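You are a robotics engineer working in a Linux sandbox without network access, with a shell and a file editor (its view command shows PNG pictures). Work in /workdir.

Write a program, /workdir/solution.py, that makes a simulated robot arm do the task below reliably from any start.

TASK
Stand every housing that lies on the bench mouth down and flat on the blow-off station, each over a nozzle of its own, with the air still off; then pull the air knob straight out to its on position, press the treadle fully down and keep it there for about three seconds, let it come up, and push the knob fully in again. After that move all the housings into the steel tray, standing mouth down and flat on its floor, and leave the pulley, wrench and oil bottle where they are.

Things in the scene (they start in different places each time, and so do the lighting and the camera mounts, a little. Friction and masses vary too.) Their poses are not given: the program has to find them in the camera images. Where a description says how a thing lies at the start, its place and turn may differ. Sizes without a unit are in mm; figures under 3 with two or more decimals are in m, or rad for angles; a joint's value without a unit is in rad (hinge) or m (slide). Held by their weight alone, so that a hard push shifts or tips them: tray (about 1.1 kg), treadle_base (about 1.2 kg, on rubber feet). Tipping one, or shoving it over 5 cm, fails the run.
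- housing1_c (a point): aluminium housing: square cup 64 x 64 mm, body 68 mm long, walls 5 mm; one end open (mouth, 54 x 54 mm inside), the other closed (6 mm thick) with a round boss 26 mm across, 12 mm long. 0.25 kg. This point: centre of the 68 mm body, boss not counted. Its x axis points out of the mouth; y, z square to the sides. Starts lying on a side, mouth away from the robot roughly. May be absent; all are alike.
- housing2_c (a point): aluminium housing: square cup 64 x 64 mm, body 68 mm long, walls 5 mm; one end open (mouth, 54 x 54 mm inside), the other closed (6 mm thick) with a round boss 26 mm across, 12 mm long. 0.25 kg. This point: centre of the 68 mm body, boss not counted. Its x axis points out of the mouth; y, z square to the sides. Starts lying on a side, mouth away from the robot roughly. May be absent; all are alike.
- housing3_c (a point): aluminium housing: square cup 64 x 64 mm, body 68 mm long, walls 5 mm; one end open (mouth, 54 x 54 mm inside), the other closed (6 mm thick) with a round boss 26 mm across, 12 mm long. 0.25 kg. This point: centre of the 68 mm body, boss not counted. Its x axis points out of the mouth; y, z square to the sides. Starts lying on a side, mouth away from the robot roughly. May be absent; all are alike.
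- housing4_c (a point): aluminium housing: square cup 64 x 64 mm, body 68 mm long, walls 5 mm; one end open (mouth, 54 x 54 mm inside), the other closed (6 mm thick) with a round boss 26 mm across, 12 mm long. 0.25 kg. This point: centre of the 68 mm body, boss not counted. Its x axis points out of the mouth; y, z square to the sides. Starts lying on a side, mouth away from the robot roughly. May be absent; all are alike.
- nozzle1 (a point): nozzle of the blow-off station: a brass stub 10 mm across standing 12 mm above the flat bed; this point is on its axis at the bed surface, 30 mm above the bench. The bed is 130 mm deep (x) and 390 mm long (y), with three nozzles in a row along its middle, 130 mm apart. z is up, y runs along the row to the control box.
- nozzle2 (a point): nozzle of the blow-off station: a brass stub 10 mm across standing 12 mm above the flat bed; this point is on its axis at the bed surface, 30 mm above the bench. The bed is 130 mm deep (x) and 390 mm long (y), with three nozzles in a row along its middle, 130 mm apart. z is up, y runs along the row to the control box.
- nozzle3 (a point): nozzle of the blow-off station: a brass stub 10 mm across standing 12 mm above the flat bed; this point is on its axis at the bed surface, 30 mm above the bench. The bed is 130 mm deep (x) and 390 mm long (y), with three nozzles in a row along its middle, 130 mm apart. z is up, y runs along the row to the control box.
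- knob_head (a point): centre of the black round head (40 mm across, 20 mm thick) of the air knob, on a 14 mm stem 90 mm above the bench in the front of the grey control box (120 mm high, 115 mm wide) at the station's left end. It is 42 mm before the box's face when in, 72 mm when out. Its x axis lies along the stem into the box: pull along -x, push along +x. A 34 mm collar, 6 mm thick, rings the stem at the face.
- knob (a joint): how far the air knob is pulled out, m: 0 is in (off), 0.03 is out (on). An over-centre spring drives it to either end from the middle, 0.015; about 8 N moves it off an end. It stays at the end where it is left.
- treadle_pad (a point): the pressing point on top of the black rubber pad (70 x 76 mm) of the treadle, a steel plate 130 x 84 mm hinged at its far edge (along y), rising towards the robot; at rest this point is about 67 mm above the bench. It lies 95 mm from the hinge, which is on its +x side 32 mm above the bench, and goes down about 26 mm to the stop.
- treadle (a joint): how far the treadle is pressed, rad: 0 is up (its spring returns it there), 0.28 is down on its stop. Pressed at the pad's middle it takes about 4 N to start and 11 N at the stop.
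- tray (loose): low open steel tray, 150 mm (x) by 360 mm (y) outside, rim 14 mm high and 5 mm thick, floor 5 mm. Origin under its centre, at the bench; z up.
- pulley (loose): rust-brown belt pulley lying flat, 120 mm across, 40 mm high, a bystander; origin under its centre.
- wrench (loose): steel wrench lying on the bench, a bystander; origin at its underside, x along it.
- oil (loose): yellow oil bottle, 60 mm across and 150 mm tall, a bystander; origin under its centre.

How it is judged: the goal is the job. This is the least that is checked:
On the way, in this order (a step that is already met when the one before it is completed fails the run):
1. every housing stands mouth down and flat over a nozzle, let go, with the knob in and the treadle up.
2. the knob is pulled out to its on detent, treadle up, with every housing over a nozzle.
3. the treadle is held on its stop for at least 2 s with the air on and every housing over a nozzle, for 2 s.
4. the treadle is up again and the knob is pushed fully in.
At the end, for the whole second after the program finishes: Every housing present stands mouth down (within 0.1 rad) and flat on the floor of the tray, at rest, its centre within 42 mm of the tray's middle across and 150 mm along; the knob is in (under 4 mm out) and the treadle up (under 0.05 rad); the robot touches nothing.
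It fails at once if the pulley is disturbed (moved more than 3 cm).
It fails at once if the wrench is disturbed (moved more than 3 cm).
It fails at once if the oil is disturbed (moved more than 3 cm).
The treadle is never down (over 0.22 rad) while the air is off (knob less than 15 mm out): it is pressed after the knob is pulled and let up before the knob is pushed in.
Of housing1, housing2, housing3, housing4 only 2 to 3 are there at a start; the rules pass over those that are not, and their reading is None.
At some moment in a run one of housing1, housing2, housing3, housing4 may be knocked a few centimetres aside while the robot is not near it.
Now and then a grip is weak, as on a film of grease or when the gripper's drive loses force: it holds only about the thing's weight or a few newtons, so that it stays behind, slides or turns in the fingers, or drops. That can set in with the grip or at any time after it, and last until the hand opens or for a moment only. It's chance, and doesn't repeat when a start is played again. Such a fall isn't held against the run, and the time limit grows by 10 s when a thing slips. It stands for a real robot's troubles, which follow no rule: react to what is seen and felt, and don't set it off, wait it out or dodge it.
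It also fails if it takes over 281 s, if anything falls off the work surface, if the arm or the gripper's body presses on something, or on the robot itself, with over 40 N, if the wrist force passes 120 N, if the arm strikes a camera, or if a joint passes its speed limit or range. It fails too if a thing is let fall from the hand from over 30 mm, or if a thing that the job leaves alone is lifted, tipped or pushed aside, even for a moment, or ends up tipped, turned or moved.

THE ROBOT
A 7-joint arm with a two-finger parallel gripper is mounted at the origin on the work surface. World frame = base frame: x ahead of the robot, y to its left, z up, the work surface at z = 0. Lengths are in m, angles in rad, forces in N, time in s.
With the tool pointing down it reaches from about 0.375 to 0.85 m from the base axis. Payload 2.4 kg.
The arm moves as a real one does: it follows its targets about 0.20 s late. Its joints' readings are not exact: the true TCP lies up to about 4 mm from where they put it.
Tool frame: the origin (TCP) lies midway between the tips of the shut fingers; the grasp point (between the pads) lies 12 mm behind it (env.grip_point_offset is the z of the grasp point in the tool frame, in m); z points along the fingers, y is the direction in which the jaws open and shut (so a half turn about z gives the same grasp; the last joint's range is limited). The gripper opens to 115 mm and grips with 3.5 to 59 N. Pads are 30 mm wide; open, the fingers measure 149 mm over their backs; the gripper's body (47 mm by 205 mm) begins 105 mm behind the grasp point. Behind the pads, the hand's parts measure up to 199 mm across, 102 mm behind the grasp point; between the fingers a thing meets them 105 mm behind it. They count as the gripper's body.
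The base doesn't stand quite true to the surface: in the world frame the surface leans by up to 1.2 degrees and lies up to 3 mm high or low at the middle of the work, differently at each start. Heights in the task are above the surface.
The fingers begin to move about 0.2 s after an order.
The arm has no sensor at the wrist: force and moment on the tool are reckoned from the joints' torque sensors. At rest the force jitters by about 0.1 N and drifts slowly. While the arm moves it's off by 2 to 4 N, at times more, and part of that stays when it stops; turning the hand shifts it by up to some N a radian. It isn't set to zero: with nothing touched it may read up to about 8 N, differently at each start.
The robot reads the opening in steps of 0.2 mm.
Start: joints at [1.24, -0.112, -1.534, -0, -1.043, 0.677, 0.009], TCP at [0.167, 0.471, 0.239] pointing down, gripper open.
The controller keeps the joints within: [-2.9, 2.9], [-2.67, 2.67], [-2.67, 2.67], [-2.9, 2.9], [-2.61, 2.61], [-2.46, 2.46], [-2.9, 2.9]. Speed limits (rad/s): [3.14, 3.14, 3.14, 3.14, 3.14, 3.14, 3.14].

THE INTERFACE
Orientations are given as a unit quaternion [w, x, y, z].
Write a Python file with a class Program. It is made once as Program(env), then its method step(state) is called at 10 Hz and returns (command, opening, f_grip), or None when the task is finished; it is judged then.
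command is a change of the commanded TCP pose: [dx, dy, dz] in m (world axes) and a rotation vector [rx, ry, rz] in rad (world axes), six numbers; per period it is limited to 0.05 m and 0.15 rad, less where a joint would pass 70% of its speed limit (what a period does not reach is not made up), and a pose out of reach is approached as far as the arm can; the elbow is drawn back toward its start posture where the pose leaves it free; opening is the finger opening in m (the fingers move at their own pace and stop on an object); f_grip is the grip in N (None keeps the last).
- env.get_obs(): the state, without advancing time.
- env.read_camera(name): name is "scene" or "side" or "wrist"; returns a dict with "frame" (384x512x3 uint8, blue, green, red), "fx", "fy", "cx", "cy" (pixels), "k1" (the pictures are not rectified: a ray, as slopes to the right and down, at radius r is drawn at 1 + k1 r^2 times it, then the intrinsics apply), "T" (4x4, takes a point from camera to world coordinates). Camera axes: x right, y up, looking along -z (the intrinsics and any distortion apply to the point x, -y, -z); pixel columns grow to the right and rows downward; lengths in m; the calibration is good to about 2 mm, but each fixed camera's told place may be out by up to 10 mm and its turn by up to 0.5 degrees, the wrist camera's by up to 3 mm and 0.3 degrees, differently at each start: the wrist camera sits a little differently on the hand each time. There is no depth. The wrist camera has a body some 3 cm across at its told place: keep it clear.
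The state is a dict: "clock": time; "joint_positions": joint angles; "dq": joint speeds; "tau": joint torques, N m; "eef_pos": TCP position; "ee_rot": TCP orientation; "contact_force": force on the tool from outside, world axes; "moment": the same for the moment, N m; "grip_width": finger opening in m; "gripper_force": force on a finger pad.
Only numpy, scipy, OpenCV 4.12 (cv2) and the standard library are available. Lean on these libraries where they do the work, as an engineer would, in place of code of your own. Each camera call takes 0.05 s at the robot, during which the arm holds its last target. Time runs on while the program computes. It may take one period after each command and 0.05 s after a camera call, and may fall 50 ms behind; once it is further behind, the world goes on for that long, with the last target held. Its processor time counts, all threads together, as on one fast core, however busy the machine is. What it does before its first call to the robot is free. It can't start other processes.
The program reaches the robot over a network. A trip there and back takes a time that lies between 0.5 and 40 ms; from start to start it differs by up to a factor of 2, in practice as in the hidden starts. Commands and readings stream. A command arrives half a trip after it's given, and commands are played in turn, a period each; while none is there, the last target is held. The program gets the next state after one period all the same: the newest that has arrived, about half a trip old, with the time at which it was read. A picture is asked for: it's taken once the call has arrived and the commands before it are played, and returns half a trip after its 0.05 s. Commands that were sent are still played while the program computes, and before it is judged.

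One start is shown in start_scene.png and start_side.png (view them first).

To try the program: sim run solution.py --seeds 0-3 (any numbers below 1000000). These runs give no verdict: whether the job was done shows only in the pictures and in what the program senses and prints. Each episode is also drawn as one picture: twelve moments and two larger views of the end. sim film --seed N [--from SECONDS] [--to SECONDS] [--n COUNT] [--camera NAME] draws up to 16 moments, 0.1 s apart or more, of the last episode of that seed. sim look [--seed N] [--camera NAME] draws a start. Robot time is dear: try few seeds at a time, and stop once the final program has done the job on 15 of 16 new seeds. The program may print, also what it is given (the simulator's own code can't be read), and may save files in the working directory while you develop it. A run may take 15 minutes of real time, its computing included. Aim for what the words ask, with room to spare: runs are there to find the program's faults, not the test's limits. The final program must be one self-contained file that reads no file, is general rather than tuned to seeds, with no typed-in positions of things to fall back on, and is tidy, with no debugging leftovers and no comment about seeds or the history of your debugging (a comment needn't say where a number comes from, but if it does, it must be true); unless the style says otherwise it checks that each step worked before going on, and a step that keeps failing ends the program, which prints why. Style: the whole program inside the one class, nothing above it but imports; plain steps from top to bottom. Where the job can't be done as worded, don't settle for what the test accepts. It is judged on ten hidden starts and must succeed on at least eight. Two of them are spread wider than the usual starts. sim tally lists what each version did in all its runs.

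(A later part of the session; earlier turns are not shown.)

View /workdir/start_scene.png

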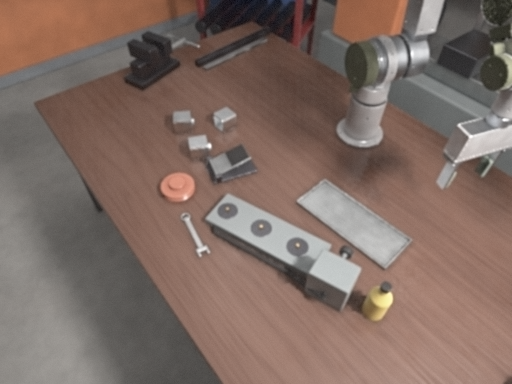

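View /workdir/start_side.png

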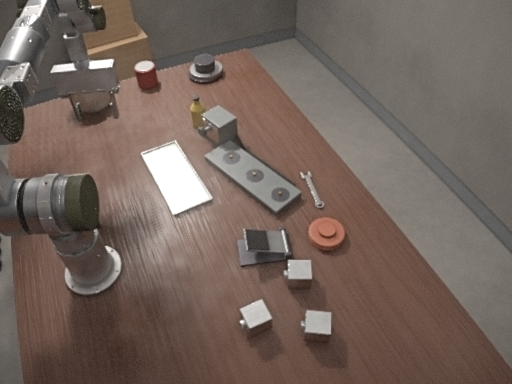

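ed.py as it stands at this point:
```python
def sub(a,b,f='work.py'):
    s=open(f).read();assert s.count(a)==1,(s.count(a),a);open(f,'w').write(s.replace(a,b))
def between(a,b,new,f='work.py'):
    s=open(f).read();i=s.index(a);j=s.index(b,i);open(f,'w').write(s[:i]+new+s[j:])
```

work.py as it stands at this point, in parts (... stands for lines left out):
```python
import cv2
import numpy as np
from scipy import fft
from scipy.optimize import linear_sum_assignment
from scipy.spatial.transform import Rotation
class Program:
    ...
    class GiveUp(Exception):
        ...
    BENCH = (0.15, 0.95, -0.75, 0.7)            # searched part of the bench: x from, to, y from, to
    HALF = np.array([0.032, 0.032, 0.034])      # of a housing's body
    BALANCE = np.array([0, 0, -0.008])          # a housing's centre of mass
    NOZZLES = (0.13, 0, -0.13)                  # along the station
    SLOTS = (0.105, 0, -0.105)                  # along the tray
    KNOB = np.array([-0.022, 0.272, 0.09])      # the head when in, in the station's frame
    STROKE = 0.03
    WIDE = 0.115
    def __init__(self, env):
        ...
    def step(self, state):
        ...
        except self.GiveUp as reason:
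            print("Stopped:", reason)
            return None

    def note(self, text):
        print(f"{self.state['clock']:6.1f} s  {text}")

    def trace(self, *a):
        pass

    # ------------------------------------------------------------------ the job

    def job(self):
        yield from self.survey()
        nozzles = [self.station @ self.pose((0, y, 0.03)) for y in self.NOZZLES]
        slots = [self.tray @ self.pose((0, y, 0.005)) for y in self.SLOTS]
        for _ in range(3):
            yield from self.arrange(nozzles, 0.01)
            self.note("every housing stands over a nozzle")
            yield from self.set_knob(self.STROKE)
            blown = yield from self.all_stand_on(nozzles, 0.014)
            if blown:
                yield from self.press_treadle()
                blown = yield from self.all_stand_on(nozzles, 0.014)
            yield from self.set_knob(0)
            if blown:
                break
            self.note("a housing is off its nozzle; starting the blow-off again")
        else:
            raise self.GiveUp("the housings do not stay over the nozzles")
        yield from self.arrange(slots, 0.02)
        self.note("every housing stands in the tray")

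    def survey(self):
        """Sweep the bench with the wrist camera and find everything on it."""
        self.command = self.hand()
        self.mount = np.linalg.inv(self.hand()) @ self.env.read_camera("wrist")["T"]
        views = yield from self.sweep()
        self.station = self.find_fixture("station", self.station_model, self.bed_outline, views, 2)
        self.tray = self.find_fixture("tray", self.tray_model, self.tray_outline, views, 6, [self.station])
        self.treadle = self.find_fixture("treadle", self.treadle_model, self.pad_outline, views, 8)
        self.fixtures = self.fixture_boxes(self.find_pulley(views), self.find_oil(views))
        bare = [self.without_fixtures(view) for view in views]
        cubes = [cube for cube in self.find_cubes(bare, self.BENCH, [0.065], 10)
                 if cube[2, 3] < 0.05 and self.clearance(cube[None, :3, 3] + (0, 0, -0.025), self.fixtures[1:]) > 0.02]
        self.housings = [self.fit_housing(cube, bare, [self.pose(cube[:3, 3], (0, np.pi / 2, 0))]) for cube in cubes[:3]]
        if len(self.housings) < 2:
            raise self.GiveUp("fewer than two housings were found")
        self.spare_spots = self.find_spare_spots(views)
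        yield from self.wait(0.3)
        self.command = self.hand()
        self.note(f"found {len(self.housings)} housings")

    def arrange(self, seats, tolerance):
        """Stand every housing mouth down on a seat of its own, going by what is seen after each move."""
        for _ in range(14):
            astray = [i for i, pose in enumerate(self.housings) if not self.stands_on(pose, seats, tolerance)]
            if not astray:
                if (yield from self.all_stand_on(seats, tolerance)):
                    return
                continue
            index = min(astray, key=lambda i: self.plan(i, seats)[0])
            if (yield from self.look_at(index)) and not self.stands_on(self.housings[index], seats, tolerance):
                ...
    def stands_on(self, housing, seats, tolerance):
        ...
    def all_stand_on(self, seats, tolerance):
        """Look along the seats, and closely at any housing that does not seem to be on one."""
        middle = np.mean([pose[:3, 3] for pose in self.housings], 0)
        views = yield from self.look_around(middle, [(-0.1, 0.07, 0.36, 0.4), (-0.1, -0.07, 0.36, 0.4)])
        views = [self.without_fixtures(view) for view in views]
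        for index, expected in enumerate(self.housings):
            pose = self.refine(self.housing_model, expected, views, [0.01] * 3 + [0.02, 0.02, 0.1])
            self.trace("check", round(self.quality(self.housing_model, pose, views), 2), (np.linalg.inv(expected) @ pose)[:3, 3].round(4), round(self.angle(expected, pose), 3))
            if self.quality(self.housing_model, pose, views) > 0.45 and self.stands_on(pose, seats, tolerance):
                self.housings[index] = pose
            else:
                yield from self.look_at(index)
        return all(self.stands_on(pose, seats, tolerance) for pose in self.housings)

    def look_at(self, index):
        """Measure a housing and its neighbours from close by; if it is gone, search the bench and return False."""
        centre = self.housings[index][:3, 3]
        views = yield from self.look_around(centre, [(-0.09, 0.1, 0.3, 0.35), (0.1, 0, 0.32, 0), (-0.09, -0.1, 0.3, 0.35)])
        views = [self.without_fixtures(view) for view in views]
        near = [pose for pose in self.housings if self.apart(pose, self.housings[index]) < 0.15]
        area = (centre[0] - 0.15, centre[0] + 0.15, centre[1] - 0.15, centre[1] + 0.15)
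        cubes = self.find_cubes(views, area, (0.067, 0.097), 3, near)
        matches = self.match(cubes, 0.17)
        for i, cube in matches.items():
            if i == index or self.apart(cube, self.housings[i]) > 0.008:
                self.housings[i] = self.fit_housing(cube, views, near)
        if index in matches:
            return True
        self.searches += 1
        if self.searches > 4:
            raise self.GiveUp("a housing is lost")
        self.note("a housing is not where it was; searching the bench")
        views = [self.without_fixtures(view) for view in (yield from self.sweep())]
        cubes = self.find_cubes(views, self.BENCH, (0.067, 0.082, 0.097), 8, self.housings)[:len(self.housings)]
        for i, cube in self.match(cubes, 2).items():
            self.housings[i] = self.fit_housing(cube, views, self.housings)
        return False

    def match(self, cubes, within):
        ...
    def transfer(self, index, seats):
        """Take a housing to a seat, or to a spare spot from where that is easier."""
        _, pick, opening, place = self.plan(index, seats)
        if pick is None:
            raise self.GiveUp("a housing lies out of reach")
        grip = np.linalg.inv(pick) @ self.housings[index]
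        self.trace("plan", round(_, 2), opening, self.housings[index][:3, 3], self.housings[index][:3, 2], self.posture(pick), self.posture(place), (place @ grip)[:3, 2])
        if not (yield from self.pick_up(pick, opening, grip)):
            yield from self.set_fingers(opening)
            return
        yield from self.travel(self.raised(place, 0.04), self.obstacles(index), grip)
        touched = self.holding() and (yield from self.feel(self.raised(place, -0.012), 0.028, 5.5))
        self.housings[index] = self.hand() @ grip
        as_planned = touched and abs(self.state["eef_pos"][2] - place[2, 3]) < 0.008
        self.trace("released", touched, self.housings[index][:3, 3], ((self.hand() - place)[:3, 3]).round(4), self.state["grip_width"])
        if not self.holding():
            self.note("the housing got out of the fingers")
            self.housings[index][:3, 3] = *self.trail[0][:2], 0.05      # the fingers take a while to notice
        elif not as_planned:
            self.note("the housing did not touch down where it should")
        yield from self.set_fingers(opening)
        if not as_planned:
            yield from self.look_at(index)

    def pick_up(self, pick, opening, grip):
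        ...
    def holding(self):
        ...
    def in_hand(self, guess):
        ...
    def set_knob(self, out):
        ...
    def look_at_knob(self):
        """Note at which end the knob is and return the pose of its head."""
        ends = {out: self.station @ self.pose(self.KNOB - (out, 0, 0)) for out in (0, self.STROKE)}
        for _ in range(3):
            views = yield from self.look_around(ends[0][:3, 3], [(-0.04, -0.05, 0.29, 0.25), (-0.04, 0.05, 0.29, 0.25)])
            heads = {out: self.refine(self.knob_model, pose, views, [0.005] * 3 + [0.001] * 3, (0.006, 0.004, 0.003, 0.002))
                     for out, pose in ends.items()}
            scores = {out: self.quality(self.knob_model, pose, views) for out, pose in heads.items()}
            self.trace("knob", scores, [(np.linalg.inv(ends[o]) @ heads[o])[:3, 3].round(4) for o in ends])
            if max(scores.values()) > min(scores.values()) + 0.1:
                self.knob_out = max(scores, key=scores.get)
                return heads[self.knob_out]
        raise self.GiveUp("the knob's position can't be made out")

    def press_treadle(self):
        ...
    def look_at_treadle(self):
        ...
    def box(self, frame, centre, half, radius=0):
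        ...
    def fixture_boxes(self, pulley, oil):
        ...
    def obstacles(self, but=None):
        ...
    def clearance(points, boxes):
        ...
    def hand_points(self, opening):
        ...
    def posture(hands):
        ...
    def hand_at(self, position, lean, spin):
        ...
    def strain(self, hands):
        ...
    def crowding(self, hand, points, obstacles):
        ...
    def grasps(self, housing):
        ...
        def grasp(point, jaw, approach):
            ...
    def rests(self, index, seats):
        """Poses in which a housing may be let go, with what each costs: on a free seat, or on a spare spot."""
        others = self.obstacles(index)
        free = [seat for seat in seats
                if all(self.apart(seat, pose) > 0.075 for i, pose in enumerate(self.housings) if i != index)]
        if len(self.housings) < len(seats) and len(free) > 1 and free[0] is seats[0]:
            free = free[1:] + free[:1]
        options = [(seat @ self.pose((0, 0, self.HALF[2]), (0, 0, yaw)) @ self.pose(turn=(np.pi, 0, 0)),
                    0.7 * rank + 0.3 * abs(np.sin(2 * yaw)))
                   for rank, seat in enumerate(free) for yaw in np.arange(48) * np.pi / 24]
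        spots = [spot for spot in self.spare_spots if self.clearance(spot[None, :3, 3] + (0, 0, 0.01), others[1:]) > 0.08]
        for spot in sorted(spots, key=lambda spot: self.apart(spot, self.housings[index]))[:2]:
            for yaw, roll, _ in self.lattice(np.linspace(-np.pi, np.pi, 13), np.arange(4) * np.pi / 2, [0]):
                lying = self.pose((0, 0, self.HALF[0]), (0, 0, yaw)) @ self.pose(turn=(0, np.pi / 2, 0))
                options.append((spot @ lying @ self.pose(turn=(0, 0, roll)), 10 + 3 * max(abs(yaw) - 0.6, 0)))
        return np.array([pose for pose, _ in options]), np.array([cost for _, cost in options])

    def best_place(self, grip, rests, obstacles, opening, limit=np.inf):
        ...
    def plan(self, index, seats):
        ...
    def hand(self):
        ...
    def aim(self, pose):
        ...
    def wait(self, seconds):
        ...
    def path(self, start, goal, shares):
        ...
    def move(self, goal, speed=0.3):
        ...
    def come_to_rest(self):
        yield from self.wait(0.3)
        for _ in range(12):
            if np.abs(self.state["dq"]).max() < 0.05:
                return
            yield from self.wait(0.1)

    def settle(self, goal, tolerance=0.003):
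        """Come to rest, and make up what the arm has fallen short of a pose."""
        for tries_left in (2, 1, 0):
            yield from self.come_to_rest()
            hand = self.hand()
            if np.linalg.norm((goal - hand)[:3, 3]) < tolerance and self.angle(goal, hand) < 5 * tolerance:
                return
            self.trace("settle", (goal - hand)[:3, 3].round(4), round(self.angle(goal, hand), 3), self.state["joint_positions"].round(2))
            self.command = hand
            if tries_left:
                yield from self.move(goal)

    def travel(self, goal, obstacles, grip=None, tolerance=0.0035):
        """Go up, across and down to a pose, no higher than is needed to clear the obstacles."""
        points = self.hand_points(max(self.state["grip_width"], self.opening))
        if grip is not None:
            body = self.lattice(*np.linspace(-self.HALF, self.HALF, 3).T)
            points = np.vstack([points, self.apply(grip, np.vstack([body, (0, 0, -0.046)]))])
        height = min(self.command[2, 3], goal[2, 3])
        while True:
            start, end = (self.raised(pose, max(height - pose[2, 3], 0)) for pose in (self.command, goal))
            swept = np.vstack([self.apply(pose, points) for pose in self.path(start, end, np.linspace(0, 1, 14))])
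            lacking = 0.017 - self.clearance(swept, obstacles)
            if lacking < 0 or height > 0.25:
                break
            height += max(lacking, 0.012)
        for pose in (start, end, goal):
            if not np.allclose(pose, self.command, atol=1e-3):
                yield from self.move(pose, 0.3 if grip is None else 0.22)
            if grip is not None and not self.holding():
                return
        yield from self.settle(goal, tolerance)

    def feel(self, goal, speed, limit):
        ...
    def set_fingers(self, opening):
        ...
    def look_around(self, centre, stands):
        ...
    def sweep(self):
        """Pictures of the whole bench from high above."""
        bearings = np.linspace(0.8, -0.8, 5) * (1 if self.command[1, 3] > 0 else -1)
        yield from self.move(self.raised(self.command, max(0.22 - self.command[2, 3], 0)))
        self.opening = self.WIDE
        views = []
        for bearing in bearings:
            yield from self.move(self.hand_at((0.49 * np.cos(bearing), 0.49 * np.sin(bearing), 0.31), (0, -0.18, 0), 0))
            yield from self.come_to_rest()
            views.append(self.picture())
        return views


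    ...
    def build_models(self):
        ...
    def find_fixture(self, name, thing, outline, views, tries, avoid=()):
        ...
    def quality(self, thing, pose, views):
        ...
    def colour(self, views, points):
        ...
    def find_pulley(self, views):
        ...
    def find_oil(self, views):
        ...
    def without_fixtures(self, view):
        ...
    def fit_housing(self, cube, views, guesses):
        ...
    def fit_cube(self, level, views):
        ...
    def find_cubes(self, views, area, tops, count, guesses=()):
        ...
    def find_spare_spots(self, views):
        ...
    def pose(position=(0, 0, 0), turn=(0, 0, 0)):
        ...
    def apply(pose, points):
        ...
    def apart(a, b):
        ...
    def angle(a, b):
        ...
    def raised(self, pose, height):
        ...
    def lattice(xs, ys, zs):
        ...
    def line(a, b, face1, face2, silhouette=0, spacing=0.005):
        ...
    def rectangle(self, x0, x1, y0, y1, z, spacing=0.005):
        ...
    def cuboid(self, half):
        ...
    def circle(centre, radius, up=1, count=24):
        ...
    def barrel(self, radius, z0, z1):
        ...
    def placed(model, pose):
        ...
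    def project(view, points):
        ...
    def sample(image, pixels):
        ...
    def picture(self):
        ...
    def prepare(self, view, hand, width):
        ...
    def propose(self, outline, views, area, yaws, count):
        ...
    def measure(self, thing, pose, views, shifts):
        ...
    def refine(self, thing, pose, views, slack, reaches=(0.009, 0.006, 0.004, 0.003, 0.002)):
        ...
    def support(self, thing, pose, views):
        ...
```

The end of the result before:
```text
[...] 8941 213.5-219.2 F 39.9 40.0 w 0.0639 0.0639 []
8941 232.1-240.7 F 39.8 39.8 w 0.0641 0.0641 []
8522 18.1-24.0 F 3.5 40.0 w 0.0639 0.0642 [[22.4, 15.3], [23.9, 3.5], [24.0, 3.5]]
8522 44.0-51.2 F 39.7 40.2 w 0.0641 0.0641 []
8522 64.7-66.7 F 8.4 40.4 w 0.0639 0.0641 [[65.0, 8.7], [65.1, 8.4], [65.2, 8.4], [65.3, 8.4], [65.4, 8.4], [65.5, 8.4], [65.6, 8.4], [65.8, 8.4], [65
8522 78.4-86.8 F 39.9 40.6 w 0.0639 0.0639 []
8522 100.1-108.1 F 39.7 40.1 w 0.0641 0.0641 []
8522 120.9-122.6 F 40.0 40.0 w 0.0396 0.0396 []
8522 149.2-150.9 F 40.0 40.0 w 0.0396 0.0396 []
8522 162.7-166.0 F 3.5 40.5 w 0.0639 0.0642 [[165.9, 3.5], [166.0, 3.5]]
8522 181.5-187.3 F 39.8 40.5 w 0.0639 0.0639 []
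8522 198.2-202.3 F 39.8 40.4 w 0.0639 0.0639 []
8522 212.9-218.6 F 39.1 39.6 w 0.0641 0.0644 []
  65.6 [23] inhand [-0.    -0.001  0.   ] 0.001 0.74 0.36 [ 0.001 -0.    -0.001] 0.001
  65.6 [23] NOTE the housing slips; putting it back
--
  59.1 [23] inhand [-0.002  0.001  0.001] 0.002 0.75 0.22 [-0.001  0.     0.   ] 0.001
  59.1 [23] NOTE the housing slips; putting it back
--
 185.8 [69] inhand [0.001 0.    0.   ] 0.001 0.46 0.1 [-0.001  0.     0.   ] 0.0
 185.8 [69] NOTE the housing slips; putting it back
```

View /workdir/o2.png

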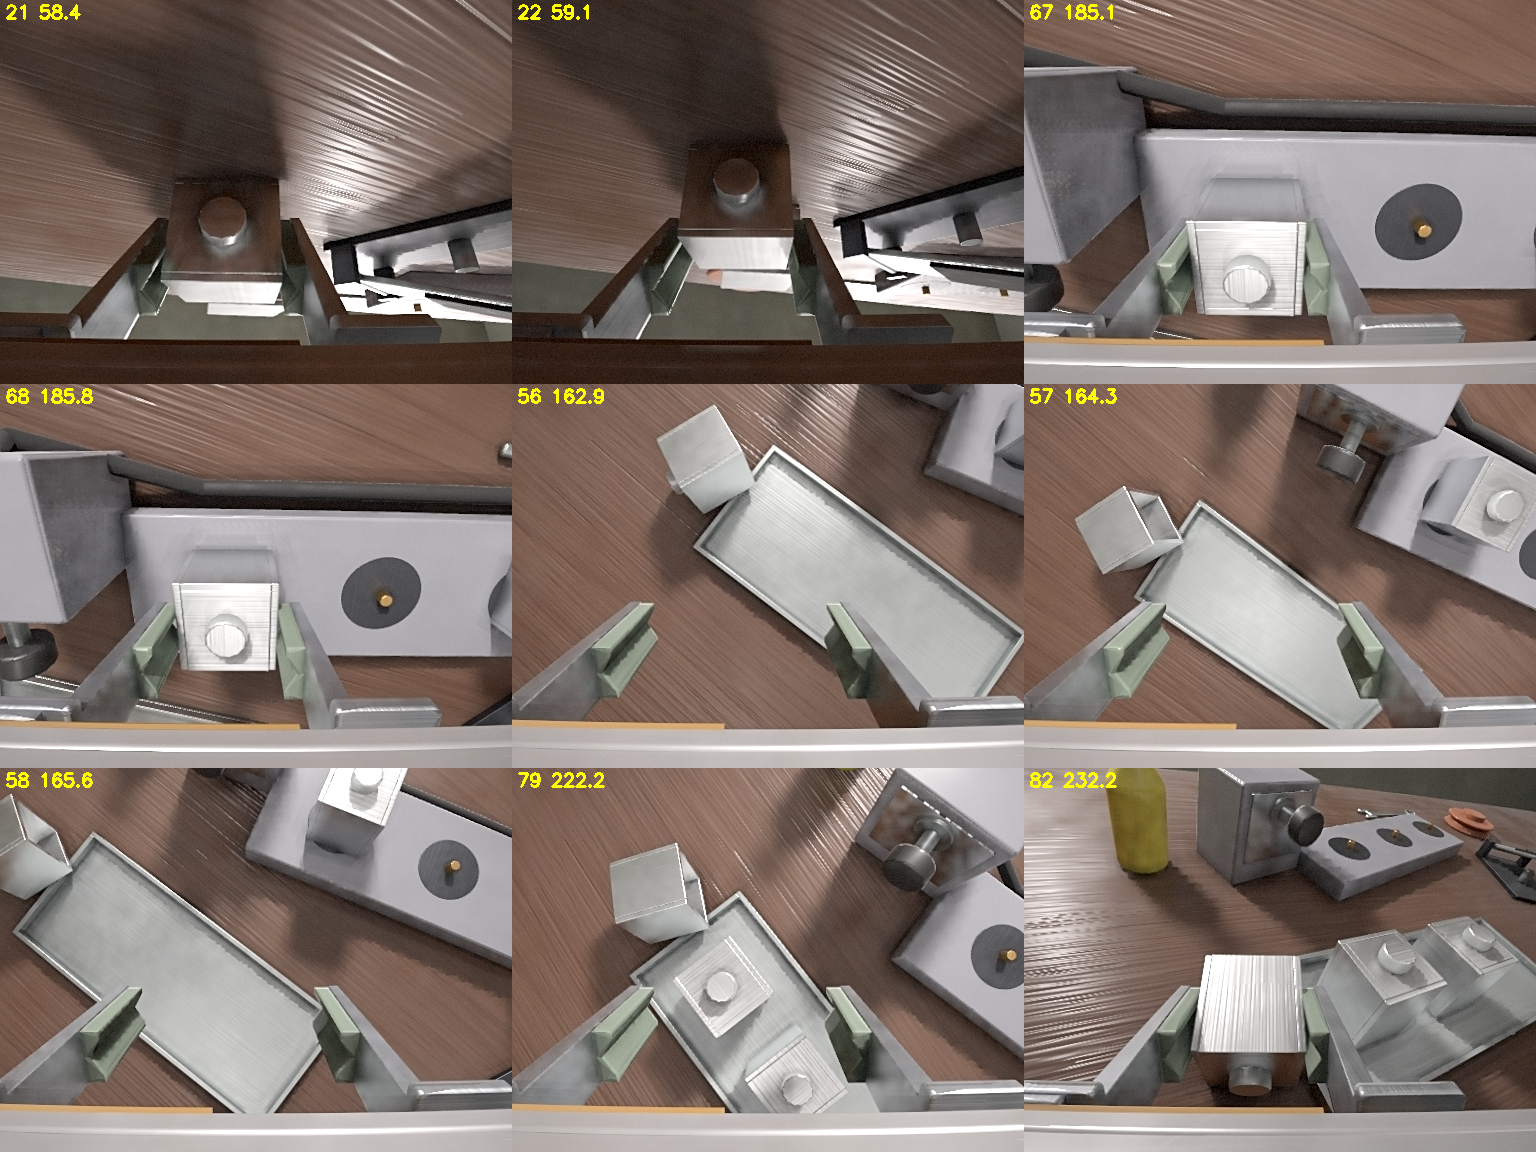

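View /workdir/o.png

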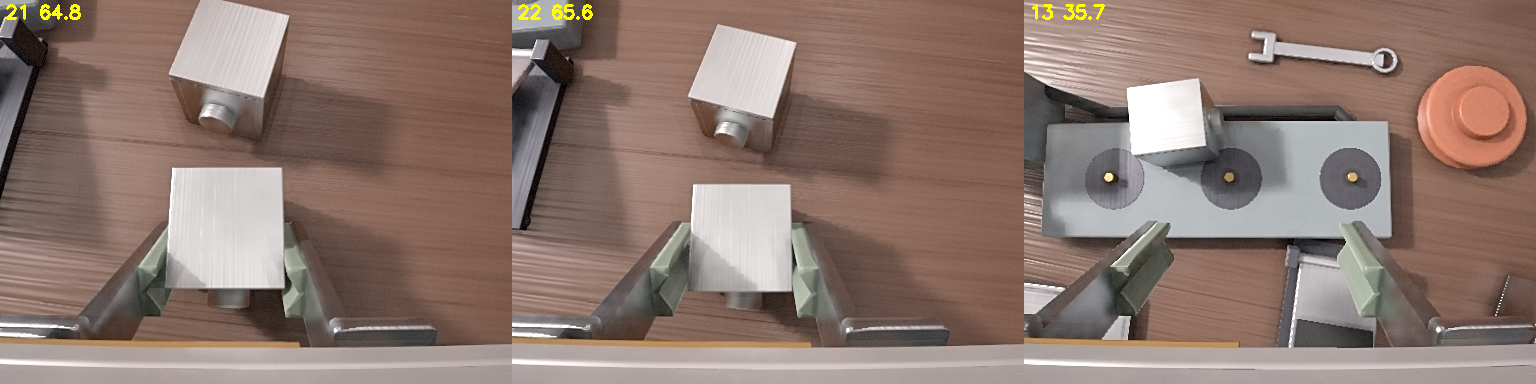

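```bash
cd /workdir; python3 - <<'E'
from ed import *
sub('''        for _ in range(3):
            yield from self.arrange(nozzles, 0.01)
''','''        if len(self.housings) < len(nozzles):       # there may be one more than the first sweep showed
            yield from self.arrange(nozzles, 0.01)
            self.add_housings((yield from self.sweep()))
        if len(self.housings) < 2:
            raise self.GiveUp("fewer than two housings were found")
        for _ in range(3):
            yield from self.arrange(nozzles, 0.01)
''')
between("        bare = [self.without_fixtures","        self.spare_spots = self.find_spare","        self.add_housings(views)\n")
sub('''        self.command = self.hand()
        self.note(f"found {len(self.housings)} housings")
''','''        self.command = self.hand()

    def add_housings(self, views):
        """Take on the housings that lie on the bare bench; their mouths are likely to face away from the robot."""
        views = [self.without_fixtures(view) for view in views]
        for cube in self.find_cubes(views, self.BENCH, [0.065], 10):
            foot = cube[None, :3, 3] - (0, 0, 0.025)
            if (cube[2, 3] < 0.055 and self.clearance(foot, self.obstacles()[1:]) > 0.02
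                    and len(self.housings) < len(self.NOZZLES)):
                self.housings.append(self.fit_housing(cube, views, [self.pose(cube[:3, 3], (0, np.pi / 2, 0))]))
        if not self.housings:
            raise self.GiveUp("no housing was found")
        self.note(f"{len(self.housings)} housings are known")
''')
sub('''        touched = self.holding() and (yield from self.feel(self.raised(place, -0.012), 0.028, 5.5))
''','''        touched = self.holding() and ((yield from self.feel(self.raised(place, 0.012), 0.05, 12))
                                      or (yield from self.feel(self.raised(place, -0.012), 0.025, 5.5)))
''')
sub("area = (centre[0] - 0.15, centre[0] + 0.15, centre[1] - 0.15, centre[1] + 0.15)","area = (centre[0] - 0.17, centre[0] + 0.17, centre[1] - 0.17, centre[1] + 0.17)")
sub("self.match(cubes, 0.17)","self.match(cubes, 0.19)")
sub("0.7 * rank + 0.3 * abs(np.sin(2 * yaw)))","0.7 * rank + 0.3 * abs(np.sin(2 * yaw)) + 1.5 * self.apart(seat, self.housings[index]))")
sub("0.49 * np.sin(bearing), 0.31), (0, -0.18, 0), 0)","0.49 * np.sin(bearing), 0.335), (0, -0.21, 0), 0)")
between("            if np.linalg.norm((goal - hand)[:3, 3]) < tolerance","            if tries_left:",'''            error = max(np.linalg.norm((goal - hand)[:3, 3]), self.angle(goal, hand) / 5)
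            if error < tolerance:
                return
            self.trace("settle", (goal - hand)[:3, 3].round(4), round(self.angle(goal, hand), 3), self.state["joint_positions"].round(2))
            self.command = self.path(goal, hand, [1 if error > 0.007 else 0.5])[0]      # a small error is partly friction
''')
sub("def settle(self, goal, tolerance=0.003)","def settle(self, goal, tolerance=0.004)")
sub("tolerance=0.0035","tolerance=0.004")
E
cat > mk.py <<'E'
import re
s=open('work.py').read()
s=s.replace("    def trace(self, *a):\n        pass\n\n","")
s=''.join(l for l in s.splitlines(True) if 'self.trace(' not in l)
open('solution.py','w').write(s.rstrip()+'\n')
E
python3 mk.py; cat solution.py; awk 'length>120{print FILENAME": "FNR": "length}' solution.py
```

```text
import cv2
import numpy as np
from scipy import fft
from scipy.optimize import linear_sum_assignment
from scipy.spatial.transform import Rotation


class Program:
    """Blows off the housings and puts them in the tray; job() lists the steps.

    Things are found by fitting edge models to wrist pictures. A housing's frame has its origin in the
    middle of the body and z out of the mouth; the other frames lie on the bench, z up.
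    """

    class GiveUp(Exception):
        """A step that cannot be made to work."""

    BENCH = (0.15, 0.95, -0.75, 0.7)            # searched part of the bench: x from, to, y from, to
    HALF = np.array([0.032, 0.032, 0.034])      # of a housing's body
    BALANCE = np.array([0, 0, -0.008])          # a housing's centre of mass
    NOZZLES = (0.13, 0, -0.13)                  # along the station
    SLOTS = (0.105, 0, -0.105)                  # along the tray
    KNOB = np.array([-0.022, 0.272, 0.09])      # the head when in, in the station's frame
    STROKE = 0.03
    WIDE = 0.115

    def __init__(self, env):
        cv2.setNumThreads(1)
        self.env = env
        self.state = self.command = self.mount = None
        self.opening, self.squeeze = self.WIDE, 40
        self.station = self.tray = self.treadle = None
        self.fixtures, self.housings, self.spare_spots, self.bad_picks, self.trail = [], [], [], [], []
        self.knob_out = self.searches = 0
        self.build_models()
        self.steps = self.job()

    def step(self, state):
        self.state = state
        self.trail = self.trail[-7:] + [state["eef_pos"]]
        try:
            return next(self.steps), self.opening, self.squeeze
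        except StopIteration:
            return None
        except self.GiveUp as reason:
            print("Stopped:", reason)
            return None

    def note(self, text):
        print(f"{self.state['clock']:6.1f} s  {text}")

    # ------------------------------------------------------------------ the job

    def job(self):
        yield from self.survey()
        nozzles = [self.station @ self.pose((0, y, 0.03)) for y in self.NOZZLES]
        slots = [self.tray @ self.pose((0, y, 0.005)) for y in self.SLOTS]
        if len(self.housings) < len(nozzles):       # there may be one more than the first sweep showed
            yield from self.arrange(nozzles, 0.01)
            self.add_housings((yield from self.sweep()))
        if len(self.housings) < 2:
            raise self.GiveUp("fewer than two housings were found")
        for _ in range(3):
            yield from self.arrange(nozzles, 0.01)
            self.note("every housing stands over a nozzle")
            yield from self.set_knob(self.STROKE)
            blown = yield from self.all_stand_on(nozzles, 0.014)
            if blown:
                yield from self.press_treadle()
                blown = yield from self.all_stand_on(nozzles, 0.014)
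            yield from self.set_knob(0)
            if blown:
                break
            self.note("a housing is off its nozzle; starting the blow-off again")
        else:
            raise self.GiveUp("the housings do not stay over the nozzles")
        yield from self.arrange(slots, 0.02)
        self.note("every housing stands in the tray")

    def survey(self):
        """Sweep the bench with the wrist camera and find everything on it."""
        self.command = self.hand()
        self.mount = np.linalg.inv(self.hand()) @ self.env.read_camera("wrist")["T"]
        views = yield from self.sweep()
        self.station = self.find_fixture("station", self.station_model, self.bed_outline, views, 2)
        self.tray = self.find_fixture("tray", self.tray_model, self.tray_outline, views, 6, [self.station])
        self.treadle = self.find_fixture("treadle", self.treadle_model, self.pad_outline, views, 8)
        self.fixtures = self.fixture_boxes(self.find_pulley(views), self.find_oil(views))
        self.add_housings(views)
        self.spare_spots = self.find_spare_spots(views)
        yield from self.wait(0.3)
        self.command = self.hand()

    def add_housings(self, views):
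        """Take on the housings that lie on the bare bench; their mouths are likely to face away from the robot."""
        views = [self.without_fixtures(view) for view in views]
        for cube in self.find_cubes(views, self.BENCH, [0.065], 10):
            foot = cube[None, :3, 3] - (0, 0, 0.025)
            if (cube[2, 3] < 0.055 and self.clearance(foot, self.obstacles()[1:]) > 0.02
                    and len(self.housings) < len(self.NOZZLES)):
                self.housings.append(self.fit_housing(cube, views, [self.pose(cube[:3, 3], (0, np.pi / 2, 0))]))
        if not self.housings:
            raise self.GiveUp("no housing was found")
        self.note(f"{len(self.housings)} housings are known")

    def arrange(self, seats, tolerance):
        """Stand every housing mouth down on a seat of its own, going by what is seen after each move."""
        for _ in range(14):
            astray = [i for i, pose in enumerate(self.housings) if not self.stands_on(pose, seats, tolerance)]
            if not astray:
                if (yield from self.all_stand_on(seats, tolerance)):
                    return
                continue
            index = min(astray, key=lambda i: self.plan(i, seats)[0])
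            if (yield from self.look_at(index)) and not self.stands_on(self.housings[index], seats, tolerance):
                yield from self.transfer(index, seats)
        raise self.GiveUp("the housings could not be put in place")

    def stands_on(self, housing, seats, tolerance):
        return any(self.apart(housing, seat) < tolerance and housing[:3, 2] @ seat[:3, 2] < -np.cos(0.09)
                   and abs(housing[2, 3] - seat[2, 3] - self.HALF[2]) < 0.012 for seat in seats)

    def all_stand_on(self, seats, tolerance):
        """Look along the seats, and closely at any housing that does not seem to be on one."""
        middle = np.mean([pose[:3, 3] for pose in self.housings], 0)
        views = yield from self.look_around(middle, [(-0.1, 0.07, 0.36, 0.4), (-0.1, -0.07, 0.36, 0.4)])
        views = [self.without_fixtures(view) for view in views]
        for index, expected in enumerate(self.housings):
            pose = self.refine(self.housing_model, expected, views, [0.01] * 3 + [0.02, 0.02, 0.1])
            if self.quality(self.housing_model, pose, views) > 0.45 and self.stands_on(pose, seats, tolerance):
                self.housings[index] = pose
            else:
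                yield from self.look_at(index)
        return all(self.stands_on(pose, seats, tolerance) for pose in self.housings)

    def look_at(self, index):
        """Measure a housing and its neighbours from close by; if it is gone, search the bench and return False."""
        centre = self.housings[index][:3, 3]
        views = yield from self.look_around(centre, [(-0.09, 0.1, 0.3, 0.35), (0.1, 0, 0.32, 0), (-0.09, -0.1, 0.3, 0.35)])
        views = [self.without_fixtures(view) for view in views]
        near = [pose for pose in self.housings if self.apart(pose, self.housings[index]) < 0.15]
        area = (centre[0] - 0.17, centre[0] + 0.17, centre[1] - 0.17, centre[1] + 0.17)
        cubes = self.find_cubes(views, area, (0.067, 0.097), 3, near)
        matches = self.match(cubes, 0.19)
        for i, cube in matches.items():
            if i == index or self.apart(cube, self.housings[i]) > 0.008:
                self.housings[i] = self.fit_housing(cube, views, near)
        if index in matches:
            return True
        self.searches += 1
        if self.searches > 4:
            raise self.GiveUp("a housing is lost")
        self.note("a housing is not where it was; searching the bench")
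        views = [self.without_fixtures(view) for view in (yield from self.sweep())]
        cubes = self.find_cubes(views, self.BENCH, (0.067, 0.082, 0.097), 8, self.housings)[:len(self.housings)]
        for i, cube in self.match(cubes, 2).items():
            self.housings[i] = self.fit_housing(cube, views, self.housings)
        return False

    def match(self, cubes, within):
        """Which cube is which of the known housings: by the least distance, and the better fitting cubes first."""
        distance = np.array([[min(self.apart(pose, cube), within) for cube in cubes] for pose in self.housings])
        cost = np.sqrt(distance) + 0.04 * np.arange(len(cubes)) * (distance < within)
        return {i: cubes[j] for i, j in zip(*linear_sum_assignment(cost)) if distance[i, j] < within}

    def transfer(self, index, seats):
        """Take a housing to a seat, or to a spare spot from where that is easier."""
        _, pick, opening, place = self.plan(index, seats)
        if pick is None:
            raise self.GiveUp("a housing lies out of reach")
        grip = np.linalg.inv(pick) @ self.housings[index]
        if not (yield from self.pick_up(pick, opening, grip)):
            yield from self.set_fingers(opening)
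            return
        yield from self.travel(self.raised(place, 0.04), self.obstacles(index), grip)
        touched = self.holding() and ((yield from self.feel(self.raised(place, 0.012), 0.05, 12))
                                      or (yield from self.feel(self.raised(place, -0.012), 0.025, 5.5)))
        self.housings[index] = self.hand() @ grip
        as_planned = touched and abs(self.state["eef_pos"][2] - place[2, 3]) < 0.008
        if not self.holding():
            self.note("the housing got out of the fingers")
            self.housings[index][:3, 3] = *self.trail[0][:2], 0.05      # the fingers take a while to notice
        elif not as_planned:
            self.note("the housing did not touch down where it should")
        yield from self.set_fingers(opening)
        if not as_planned:
            yield from self.look_at(index)

    def pick_up(self, pick, opening, grip):
        """Grip a housing and lift it a little; returns whether it is firmly held."""
        self.opening = opening
        yield from self.travel(self.raised(pick, 0.06), self.obstacles())
        if (yield from self.feel(pick, 0.06, 12)):
            self.note("the fingers met something on the way down")
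            self.bad_picks.append(pick)
            return False
        yield from self.settle(pick)
        yield from self.set_fingers(0)
        if not 0.06 < self.state["grip_width"] < 0.072:
            self.note("the grip missed")
            self.bad_picks.append(pick)
            return False
        if self.state["gripper_force"] < self.squeeze / 2:
            self.note("the grip is weak")
            return False
        before, quality_before = self.in_hand(grip)
        yield from self.move(self.raised(pick, 0.025))
        yield from self.wait(0.3)
        after, quality_after = self.in_hand(before)
        if not self.holding():
            self.note("the housing stayed behind")
            return False
        if (np.linalg.norm((after - before)[:3, 3]) > 0.004 or quality_after < 0.55 * quality_before
                or self.state["gripper_force"] < self.squeeze / 2):
            self.note("the housing slips; putting it back")
            yield from self.feel(self.raised(pick, -0.002), 0.035, 6)
            return False
        return True

    def holding(self):
        return self.state["grip_width"] > 0.056

    def in_hand(self, guess):
        """The pose of the held housing in the tool frame, and the quality of that fit."""
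        view = self.picture()
        pose = self.refine(self.housing_model, view["hand"] @ guess, [view], [0.004] * 3 + [0.02] * 3,
                           (0.006, 0.004, 0.003, 0.002, 0.001))
        return np.linalg.inv(view["hand"]) @ pose, self.quality(self.housing_model, pose, [view])

    def set_knob(self, out):
        """Pull or push the knob along its stem until it is seen at the wanted end."""
        for attempt in range(5):
            head = yield from self.look_at_knob()
            if self.knob_out == out:
                self.note("the air is on" if out else "the air is off")
                return
            if attempt == 4:
                raise self.GiveUp("the knob does not move")
            grasp = head @ self.pose(turn=(0, np.pi, 0)) @ self.pose((0, 0, -self.env.grip_point_offset))
            self.opening = 0.064
            yield from self.travel(self.raised(grasp, 0.045), self.obstacles())
            if not (yield from self.feel(grasp, 0.07, 14)):
                yield from self.settle(grasp)
                yield from self.set_fingers(0)
                stroke = 1.1 * (self.knob_out - out) * head[:3, 0]
                yield from self.feel(self.pose(stroke) @ grasp, 0.025, 22)
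            yield from self.set_fingers(0.064)
            yield from self.move(self.raised(self.command, 0.06))

    def look_at_knob(self):
        """Note at which end the knob is and return the pose of its head."""
        ends = {out: self.station @ self.pose(self.KNOB - (out, 0, 0)) for out in (0, self.STROKE)}
        for _ in range(3):
            views = yield from self.look_around(ends[0][:3, 3], [(-0.04, -0.05, 0.29, 0.25), (-0.04, 0.05, 0.29, 0.25)])
            heads = {out: self.refine(self.knob_model, pose, views, [0.005] * 3 + [0.001] * 3, (0.006, 0.004, 0.003, 0.002))
                     for out, pose in ends.items()}
            scores = {out: self.quality(self.knob_model, pose, views) for out, pose in heads.items()}
            if max(scores.values()) > min(scores.values()) + 0.1:
                self.knob_out = max(scores, key=scores.get)
                return heads[self.knob_out]
        raise self.GiveUp("the knob's position can't be made out")

    def press_treadle(self):
        """Follow the pad down with the shut fingers, lean on the stop for three seconds, and let it up."""
        yield from self.look_at_treadle()
        above = self.treadle @ self.pose((0.012, 0, 0.09), (0, np.pi, 0))
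        down = self.treadle[:3, :3] @ (-0.2, 0, -0.98)
        self.opening = 0
        yield from self.travel(above, self.obstacles())
        unloaded, depth, held, free_at = self.state["contact_force"], 0, 0, self.state["clock"]
        for _ in range(120):
            force = (self.state["contact_force"] - unloaded)[2]
            height = self.apply(np.linalg.inv(self.treadle), self.state["eef_pos"])[2]
            if force < 17 or height > 0.054:
                free_at = self.state["clock"]
            held = self.state["clock"] - free_at
            if held > 3 or height < 0.025:
                break
            depth += np.clip((26 - force) * 0.00011, -0.001, 0.0025)
            yield self.aim(self.pose(depth * down) @ above)
        yield from self.move(above, 0.08)
        if held < 3:
            raise self.GiveUp("the treadle's stop was not felt")
        yield from self.look_at_treadle()
        self.note("the treadle was held on its stop for 3 s and is up again")

    def look_at_treadle(self):
        """Measure the treadle afresh; the model fits only when the pad is up."""
< truncated lines 289-670 >
..."free"].copy(), self.treadle @ self.pose((0, 0, 0.067), (0, 0.3, 0))
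        for pose, extent, band in ((self.tray, (-0.072, 0.072, -0.177, 0.177, 0.012), 0.011),
                                   (self.station, (-0.065, 0.065, -0.175, 0.215, 0.03), 0.005),
                                   (plate, (-0.036, 0.035, -0.04, 0.04, -0.002), 0.008),
                                   (plate, (0.035, 0.095, -0.042, 0.042, -0.004), 0.008)):
            edge = self.project(view, self.apply(pose, self.rectangle(*extent, 0.01)[:, 0]))
            thickness = max(int(band * view["fx"] / view["T"][2, 3]), 2)
            cv2.polylines(free, [edge.round().astype(np.int32)], True, 0, thickness)
        return dict(view, free=free)

    def fit_housing(self, cube, views, guesses):
        """Tell by the boss and the rim which face of a cube is the mouth; a near tie goes to a guess."""
        turns = [(0, 0, 0), (np.pi, 0, 0)] + [sign * np.pi / 2 * axis for axis in np.eye(3)[:2] for sign in (-1, 1)]
        poses = [self.refine(self.housing_model, cube @ self.pose(turn=turn), views, [0.01] * 3 + [0.05] * 3,
                             (0.003, 0.002)) for turn in turns]
        scores = [(self.support(self.housing_model, pose, views) - 0.4).sum() / len(views)
                  + 5 * any(pose[:3, 2] @ guess[:3, 2] > 0.6 and self.apart(pose, guess) < 0.03 for guess in guesses)
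                  for pose in poses]
        return poses[np.argmax(scores)]

    def fit_cube(self, level, views):
        """A cube's pose near a guess and its quality; if it fits badly, it may be leaning on something."""
        best = (level, 0)
        for lean in [(0, 0, 0)] + [(x, y, 0) for x in (-0.45, 0, 0.45) for y in (-0.45, 0, 0.45) if x or y]:
            start = self.pose(level[:3, 3], lean) @ self.pose(-level[:3, 3]) @ level
            cube = self.refine(self.cube_model, start, views, [0.02] * 3 + [0.1] * 3,
                               (0.012, 0.009, 0.006, 0.004, 0.003, 0.002))
            quality = self.quality(self.cube_model, cube, views) - 0.05 * any(lean)
            if quality > best[1] and self.clearance(cube[None, :3, 3], self.fixtures) > 0.016:
                best = (cube, quality)
            if best[1] > 0.55:
                break
        return best

    def find_cubes(self, views, area, tops, count, guesses=()):
        """Grey cubes of a housing's size in an area, best first; tops are the heights to try."""
        cubes = list(guesses)
        for top in tops:
            outline = self.rectangle(-0.033, 0.033, -0.033, 0.033, top, 0.004)
            cubes += [pose @ self.pose((0, 0, top - 0.033))
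                      for pose in self.propose(outline, views, area, np.arange(0, np.pi / 2, 0.1), count)]
        fitted = []
        for cube in cubes:
            face = cube[:3, 3] + self.lattice(np.linspace(-0.02, 0.02, 5), np.linspace(-0.02, 0.02, 5), [0.03])
            if self.colour(views, face)[1] < 0.3 and self.clearance(cube[None, :3, 3], self.fixtures) > 0:
                fitted.append(self.fit_cube(cube, views))
        found = []
        for cube, quality in sorted(fitted, key=lambda item: -item[1]):
            if all(self.apart(cube, other) > 0.055 for other in found):
                if quality > 0.45:
                    found.append(cube)
        return found

    def find_spare_spots(self, views):
        """Places of bare bench, at a handy reach, on which a housing can be laid down to be gripped afresh."""
        spots = []
        for radius, bearing, _ in self.lattice((0.52, 0.58, 0.64), np.arange(-1.05, 1, 0.1), [0]):
            spot = self.pose((radius * np.cos(bearing), radius * np.sin(bearing), 0), (0, 0, bearing))
            patch = self.apply(spot, self.lattice(np.linspace(-0.09, 0.09, 19), np.linspace(-0.09, 0.09, 19), [0]))
            pixels = [self.project(view, patch)[None] for view in views]
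            redness = np.max([self.sample(view["tone"], at)[0, :, 1] * self.sample(view["free"], at)[0]
                              for view, at in zip(views, pixels)], 0)
            under_housing = np.any([np.linalg.norm(patch - pose[:3, 3], axis=1) < 0.08 for pose in self.housings], 0)
            if np.mean((redness > 0.2) | under_housing) > 0.99:
                spots.append(spot)
        return spots

    # ------------------------------------------------------------------ geometry

    @staticmethod
    def pose(position=(0, 0, 0), turn=(0, 0, 0)):
        """4x4 pose from a position and a rotation vector."""
        pose = np.eye(4)
        pose[:3, :3] = cv2.Rodrigues(np.array(turn, float))[0]
        pose[:3, 3] = position
        return pose

    @staticmethod
    def apply(pose, points):
        return np.asarray(points) @ pose[:3, :3].T + pose[:3, 3]

    @staticmethod
    def apart(a, b):
        """Level distance between two poses."""
        return np.linalg.norm(a[:2, 3] - b[:2, 3])

    @staticmethod
    def angle(a, b):
        return Rotation.from_matrix(a[:3, :3].T @ b[:3, :3]).magnitude()

    def raised(self, pose, height):
        return self.pose((0, 0, height)) @ pose

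    @staticmethod
    def lattice(xs, ys, zs):
        return np.stack(np.meshgrid(xs, ys, zs, indexing="ij"), -1).reshape(-1, 3)

    # An edge model is an array of samples, each five vectors: its place, its tangent, the
    # normals of the two faces that meet there, and (1, 1, 1) if it shows only in silhouette.

    @staticmethod
    def line(a, b, face1, face2, silhouette=0, spacing=0.005):
        a, b = np.array(a, float), np.array(b, float)
        length = np.linalg.norm(b - a)
        count = max(2, round(length / spacing))
        return np.array([[a + (b - a) * (i + 0.5) / count, (b - a) / length, face1, face2, [silhouette] * 3]
                         for i in range(count)])

    def rectangle(self, x0, x1, y0, y1, z, spacing=0.005):
        corners = [(x0, y0, z), (x1, y0, z), (x1, y1, z), (x0, y1, z)]
        return np.vstack([self.line(corners[i - 1], corners[i], (0, 0, 1), (0, 0, 1), 0, spacing) for i in range(4)])

    def cuboid(self, half):
        edges = []
        for axis in range(3):
            along, u, v = np.roll(np.eye(3), -axis, 0)
            for face1, face2 in ((u, v), (u, -v), (-u, v), (-u, -v)):
                middle = (face1 + face2) * half
                edges.append(self.line(middle - along * half, middle + along * half, face1, face2))
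        return np.vstack(edges)

    @staticmethod
    def circle(centre, radius, up=1, count=24):
        """The rim of a cylinder's end that faces +z (up = 1) or -z (up = -1)."""
        angles = np.arange(count) * 2 * np.pi / count
        return np.array([[np.add(centre, (radius * c, radius * s, 0)), (-s, c, 0), (0, 0, up), (c, s, 0), (0, 0, 0)]
                         for c, s in zip(np.cos(angles), np.sin(angles))])

    def barrel(self, radius, z0, z1):
        """The outline of a cylinder's wall, from whichever side it is seen."""
        ring = self.circle((0, 0, 0), 1)[:, 0]
        return np.vstack([self.line(n * radius + (0, 0, z0), n * radius + (0, 0, z1),
                                    n + ring[i - 1], n + ring[(i + 1) % len(ring)], 1, 0.0015)
                          for i, n in enumerate(ring)])

    @staticmethod
    def placed(model, pose):
        model = model.copy()
        model[:, :4] = model[:, :4] @ pose[:3, :3].T
        model[:, 0] += pose[:3, 3]
        return model

    # ------------------------------------------------------------------ vision

    @staticmethod
    def project(view, points):
        """Pixels of world points; what is behind the camera or far off its axis lands outside the picture."""
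        local = (points - view["T"][:3, 3]) @ view["T"][:3, :3]
        slope = np.clip(local[..., :2] * (1, -1) / np.maximum(-local[..., 2:], 1e-6), -1.5, 1.5)
        slope *= 1 + view["k1"] * (slope ** 2).sum(-1, keepdims=True)
        return (slope * (view["fx"], view["fy"]) + (view["cx"], view["cy"])).astype(np.float32)

    @staticmethod
    def sample(image, pixels):
        return cv2.remap(image, pixels, None, cv2.INTER_LINEAR)

    def picture(self):
        view = self.env.read_camera("wrist")
        return self.prepare(view, view["T"] @ np.linalg.inv(self.mount), self.state["grip_width"])

    def prepare(self, view, hand, width):
        """Add to a wrist picture its brightness and redness, their gradients, and where the hand isn't."""
        blue, green, red = cv2.split(np.log(cv2.GaussianBlur(view["frame"].astype(np.float32), (0, 0), 0.8) + 25))
        view["tone"] = cv2.merge([(blue + green + red) / 3, 2 * red - green - blue])
        view["gradient"] = np.dstack([cv2.Sobel(view["tone"], -1, dx, 1 - dx, scale=1 / 8) for dx in (1, 0)])
        view["free"] = np.ones(red.shape, np.float32)
        parts = [self.lattice((-0.026, 0.026), np.linspace(-0.105, 0.105, 9), (-0.15, -0.114))]
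        for side in (-1, 1):
            parts.append(self.lattice((-0.017, 0.017), side * (width / 2 + np.array([-0.002, 0.018])), (-0.115, 0.002)))
            parts.append(self.lattice((-0.017, 0.017), side * (width / 2 + np.array([0.003, 0.044])), (-0.115, -0.106)))
        for part in parts:
            outline = cv2.convexHull(self.project(view, self.apply(hand, part)))
            cv2.fillConvexPoly(view["free"], outline.astype(np.int32), 0)
        view["free"] = cv2.erode(view["free"], np.ones((7, 7)), borderValue=0)
        view["hand"] = hand
        return view

    def propose(self, outline, views, area, yaws, count):
        """Level poses at which a flat outline best matches the edges in the views, best first."""
        cell, height = 0.003, outline[0, 0, 2]
        xs, ys = np.arange(area[0], area[1], cell), np.arange(area[2], area[3], cell)
        field, seen = np.zeros((len(xs), len(ys), 2), np.float32), 0
        for view in views:
            pixels = self.project(view, self.lattice(xs, ys, [height])).reshape(len(xs), len(ys), 2)
            tone, free = self.sample(view["tone"], pixels), cv2.erode(self.sample(view["free"], pixels), None)
            gx, gy = (cv2.Sobel(tone, -1, dx, 1 - dx, scale=1 / 8) for dx in (0, 1))
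            weight = free / ((gx * gx + gy * gy).sum(2) + 0.06 ** 2)
            field += np.dstack([(gx * gx - gy * gy).sum(2) * weight, (2 * gx * gy).sum(2) * weight])
            seen = seen + free
        field = cv2.GaussianBlur(field / (seen[..., None] + 0.3), (0, 0), 0.8)
        size = [fft.next_fast_len(n + int(np.abs(outline[:, 0, :2]).max() / cell), True) for n in seen.shape]
        spectrum = fft.rfft2(np.moveaxis(field, 2, 0), size)
        scores = []
        for yaw in yaws:
            turned = self.placed(outline, self.pose(turn=(0, 0, yaw)))
            (i, j), (tx, ty) = np.round(turned[:, 0, :2].T / cell).astype(int), turned[:, 1, :2].T
            template = np.zeros((2, *size), np.float32)
            template[:, -i, -j] = ty * ty - tx * tx, -2 * tx * ty
            scores.append(fft.irfft2((spectrum * fft.rfft2(template)).sum(0), size)[:len(xs), :len(ys)])
        best, which = np.max(scores, 0), np.argmax(scores, 0)
        poses = []
        for _ in range(count):
            i, j = np.unravel_index(best.argmax(), best.shape)
            poses.append(self.pose((xs[i], ys[j], 0), (0, 0, yaws[which[i, j]])))
            cv2.circle(best, (int(j), int(i)), 10, -1e9, -1)
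        return poses

    def measure(self, thing, pose, views, shifts):
        """For each visible edge sample: its place, the way across it, and the edge strength at each shift."""
        model, solid = thing
        world = self.placed(model, pose)
        found = []
        for view in views:
            ray = self.apply(np.linalg.inv(pose), view["T"][:3, 3]) - model[:, 0]
            facing = np.einsum("ijk,ik->ij", model[:, 2:4], ray) > 0
            shows = np.where(model[:, 4, 0] > 0, facing[:, 0] ^ facing[:, 1], facing.any(1))
            if solid is not None:
                crossings = (np.array(solid)[:, None] - model[:, 0]) / (ray + 1e-9)
                shows &= np.maximum(crossings.min(0).max(1), 0) > crossings.max(0).min(1)
            pixels = self.project(view, world[:, 0])
            shows &= self.sample(view["free"], pixels[None])[0] > 0.99
            if not shows.any():
                continue
            points, tangents = world[shows, 0], world[shows, 1]
            across = np.cross(tangents, view["T"][:3, 3] - points)
            across /= np.linalg.norm(across, axis=1, keepdims=True)
            along = self.project(view, points + 0.001 * tangents) - pixels[shows]
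            tx, ty = (along / (np.linalg.norm(along, axis=1, keepdims=True) + 1e-9)).T[..., None, None]
            probes = self.project(view, points[:, None] + shifts[:, None] * across[:, None])
            gradient = self.sample(view["gradient"], probes)
            gx, gy = gradient[..., :2], gradient[..., 2:]
            strength = np.linalg.norm(gx * ty - gy * tx, axis=2) - 2 * np.linalg.norm(gx * tx + gy * ty, axis=2)
            found.append(np.hstack([points, across, np.maximum(strength, 0) * self.sample(view["free"], probes)]))
        found = np.vstack(found) if found else np.zeros((0, 6 + len(shifts)))
        return found[:, :3], found[:, 3:6], found[:, 6:]

    def refine(self, thing, pose, views, slack, reaches=(0.009, 0.006, 0.004, 0.003, 0.002)):
        """Draw a pose onto the edges; slack is how far it may be out, along and about its own axes."""
        moved, stiffness = np.zeros(6), 0.003 / np.array(slack)
        for reach in reaches:
            shifts = np.linspace(-reach, reach, 17)
            points, across, strength = self.measure(thing, pose, views, shifts)
            best = (np.sqrt(strength) * (1 - 0.4 * (shifts / reach) ** 2)).argmax(1)
            peak, miss = strength[np.arange(len(best)), best], shifts[best]
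            trust = peak / (peak + 0.03) * (np.abs(miss) < reach)
            jacobian = np.hstack([across @ pose[:3, :3], np.cross(points - pose[:3, 3], across) @ pose[:3, :3]])
            weight = trust
            for _ in range(4):
                change = np.linalg.solve(jacobian.T * weight @ jacobian + np.diag(stiffness ** 2),
                                         jacobian.T @ (weight * miss) - stiffness ** 2 * moved)
                weight = trust / (1 + ((miss - jacobian @ change) / (0.25 * reach)) ** 2)
            moved += change
            pose = pose @ self.pose(change[:3], change[3:])
        return pose

    def support(self, thing, pose, views):
        """How well each visible edge sample is borne out by the views, from 0 to 1."""
        strength = self.measure(thing, pose, views, np.linspace(-0.001, 0.001, 3))[2].max(1)
        return strength ** 2 / (strength ** 2 + 0.025 ** 2)
solution.py: 139: 123
solution.py: 255: 124
solution.py: 310: 121
solution.py: 375: 127
solution.py: 417: 122
solution.py: 514: 122
solution.py: 592: 121
solution.py: 619: 127
solution.py: 669: 122
```

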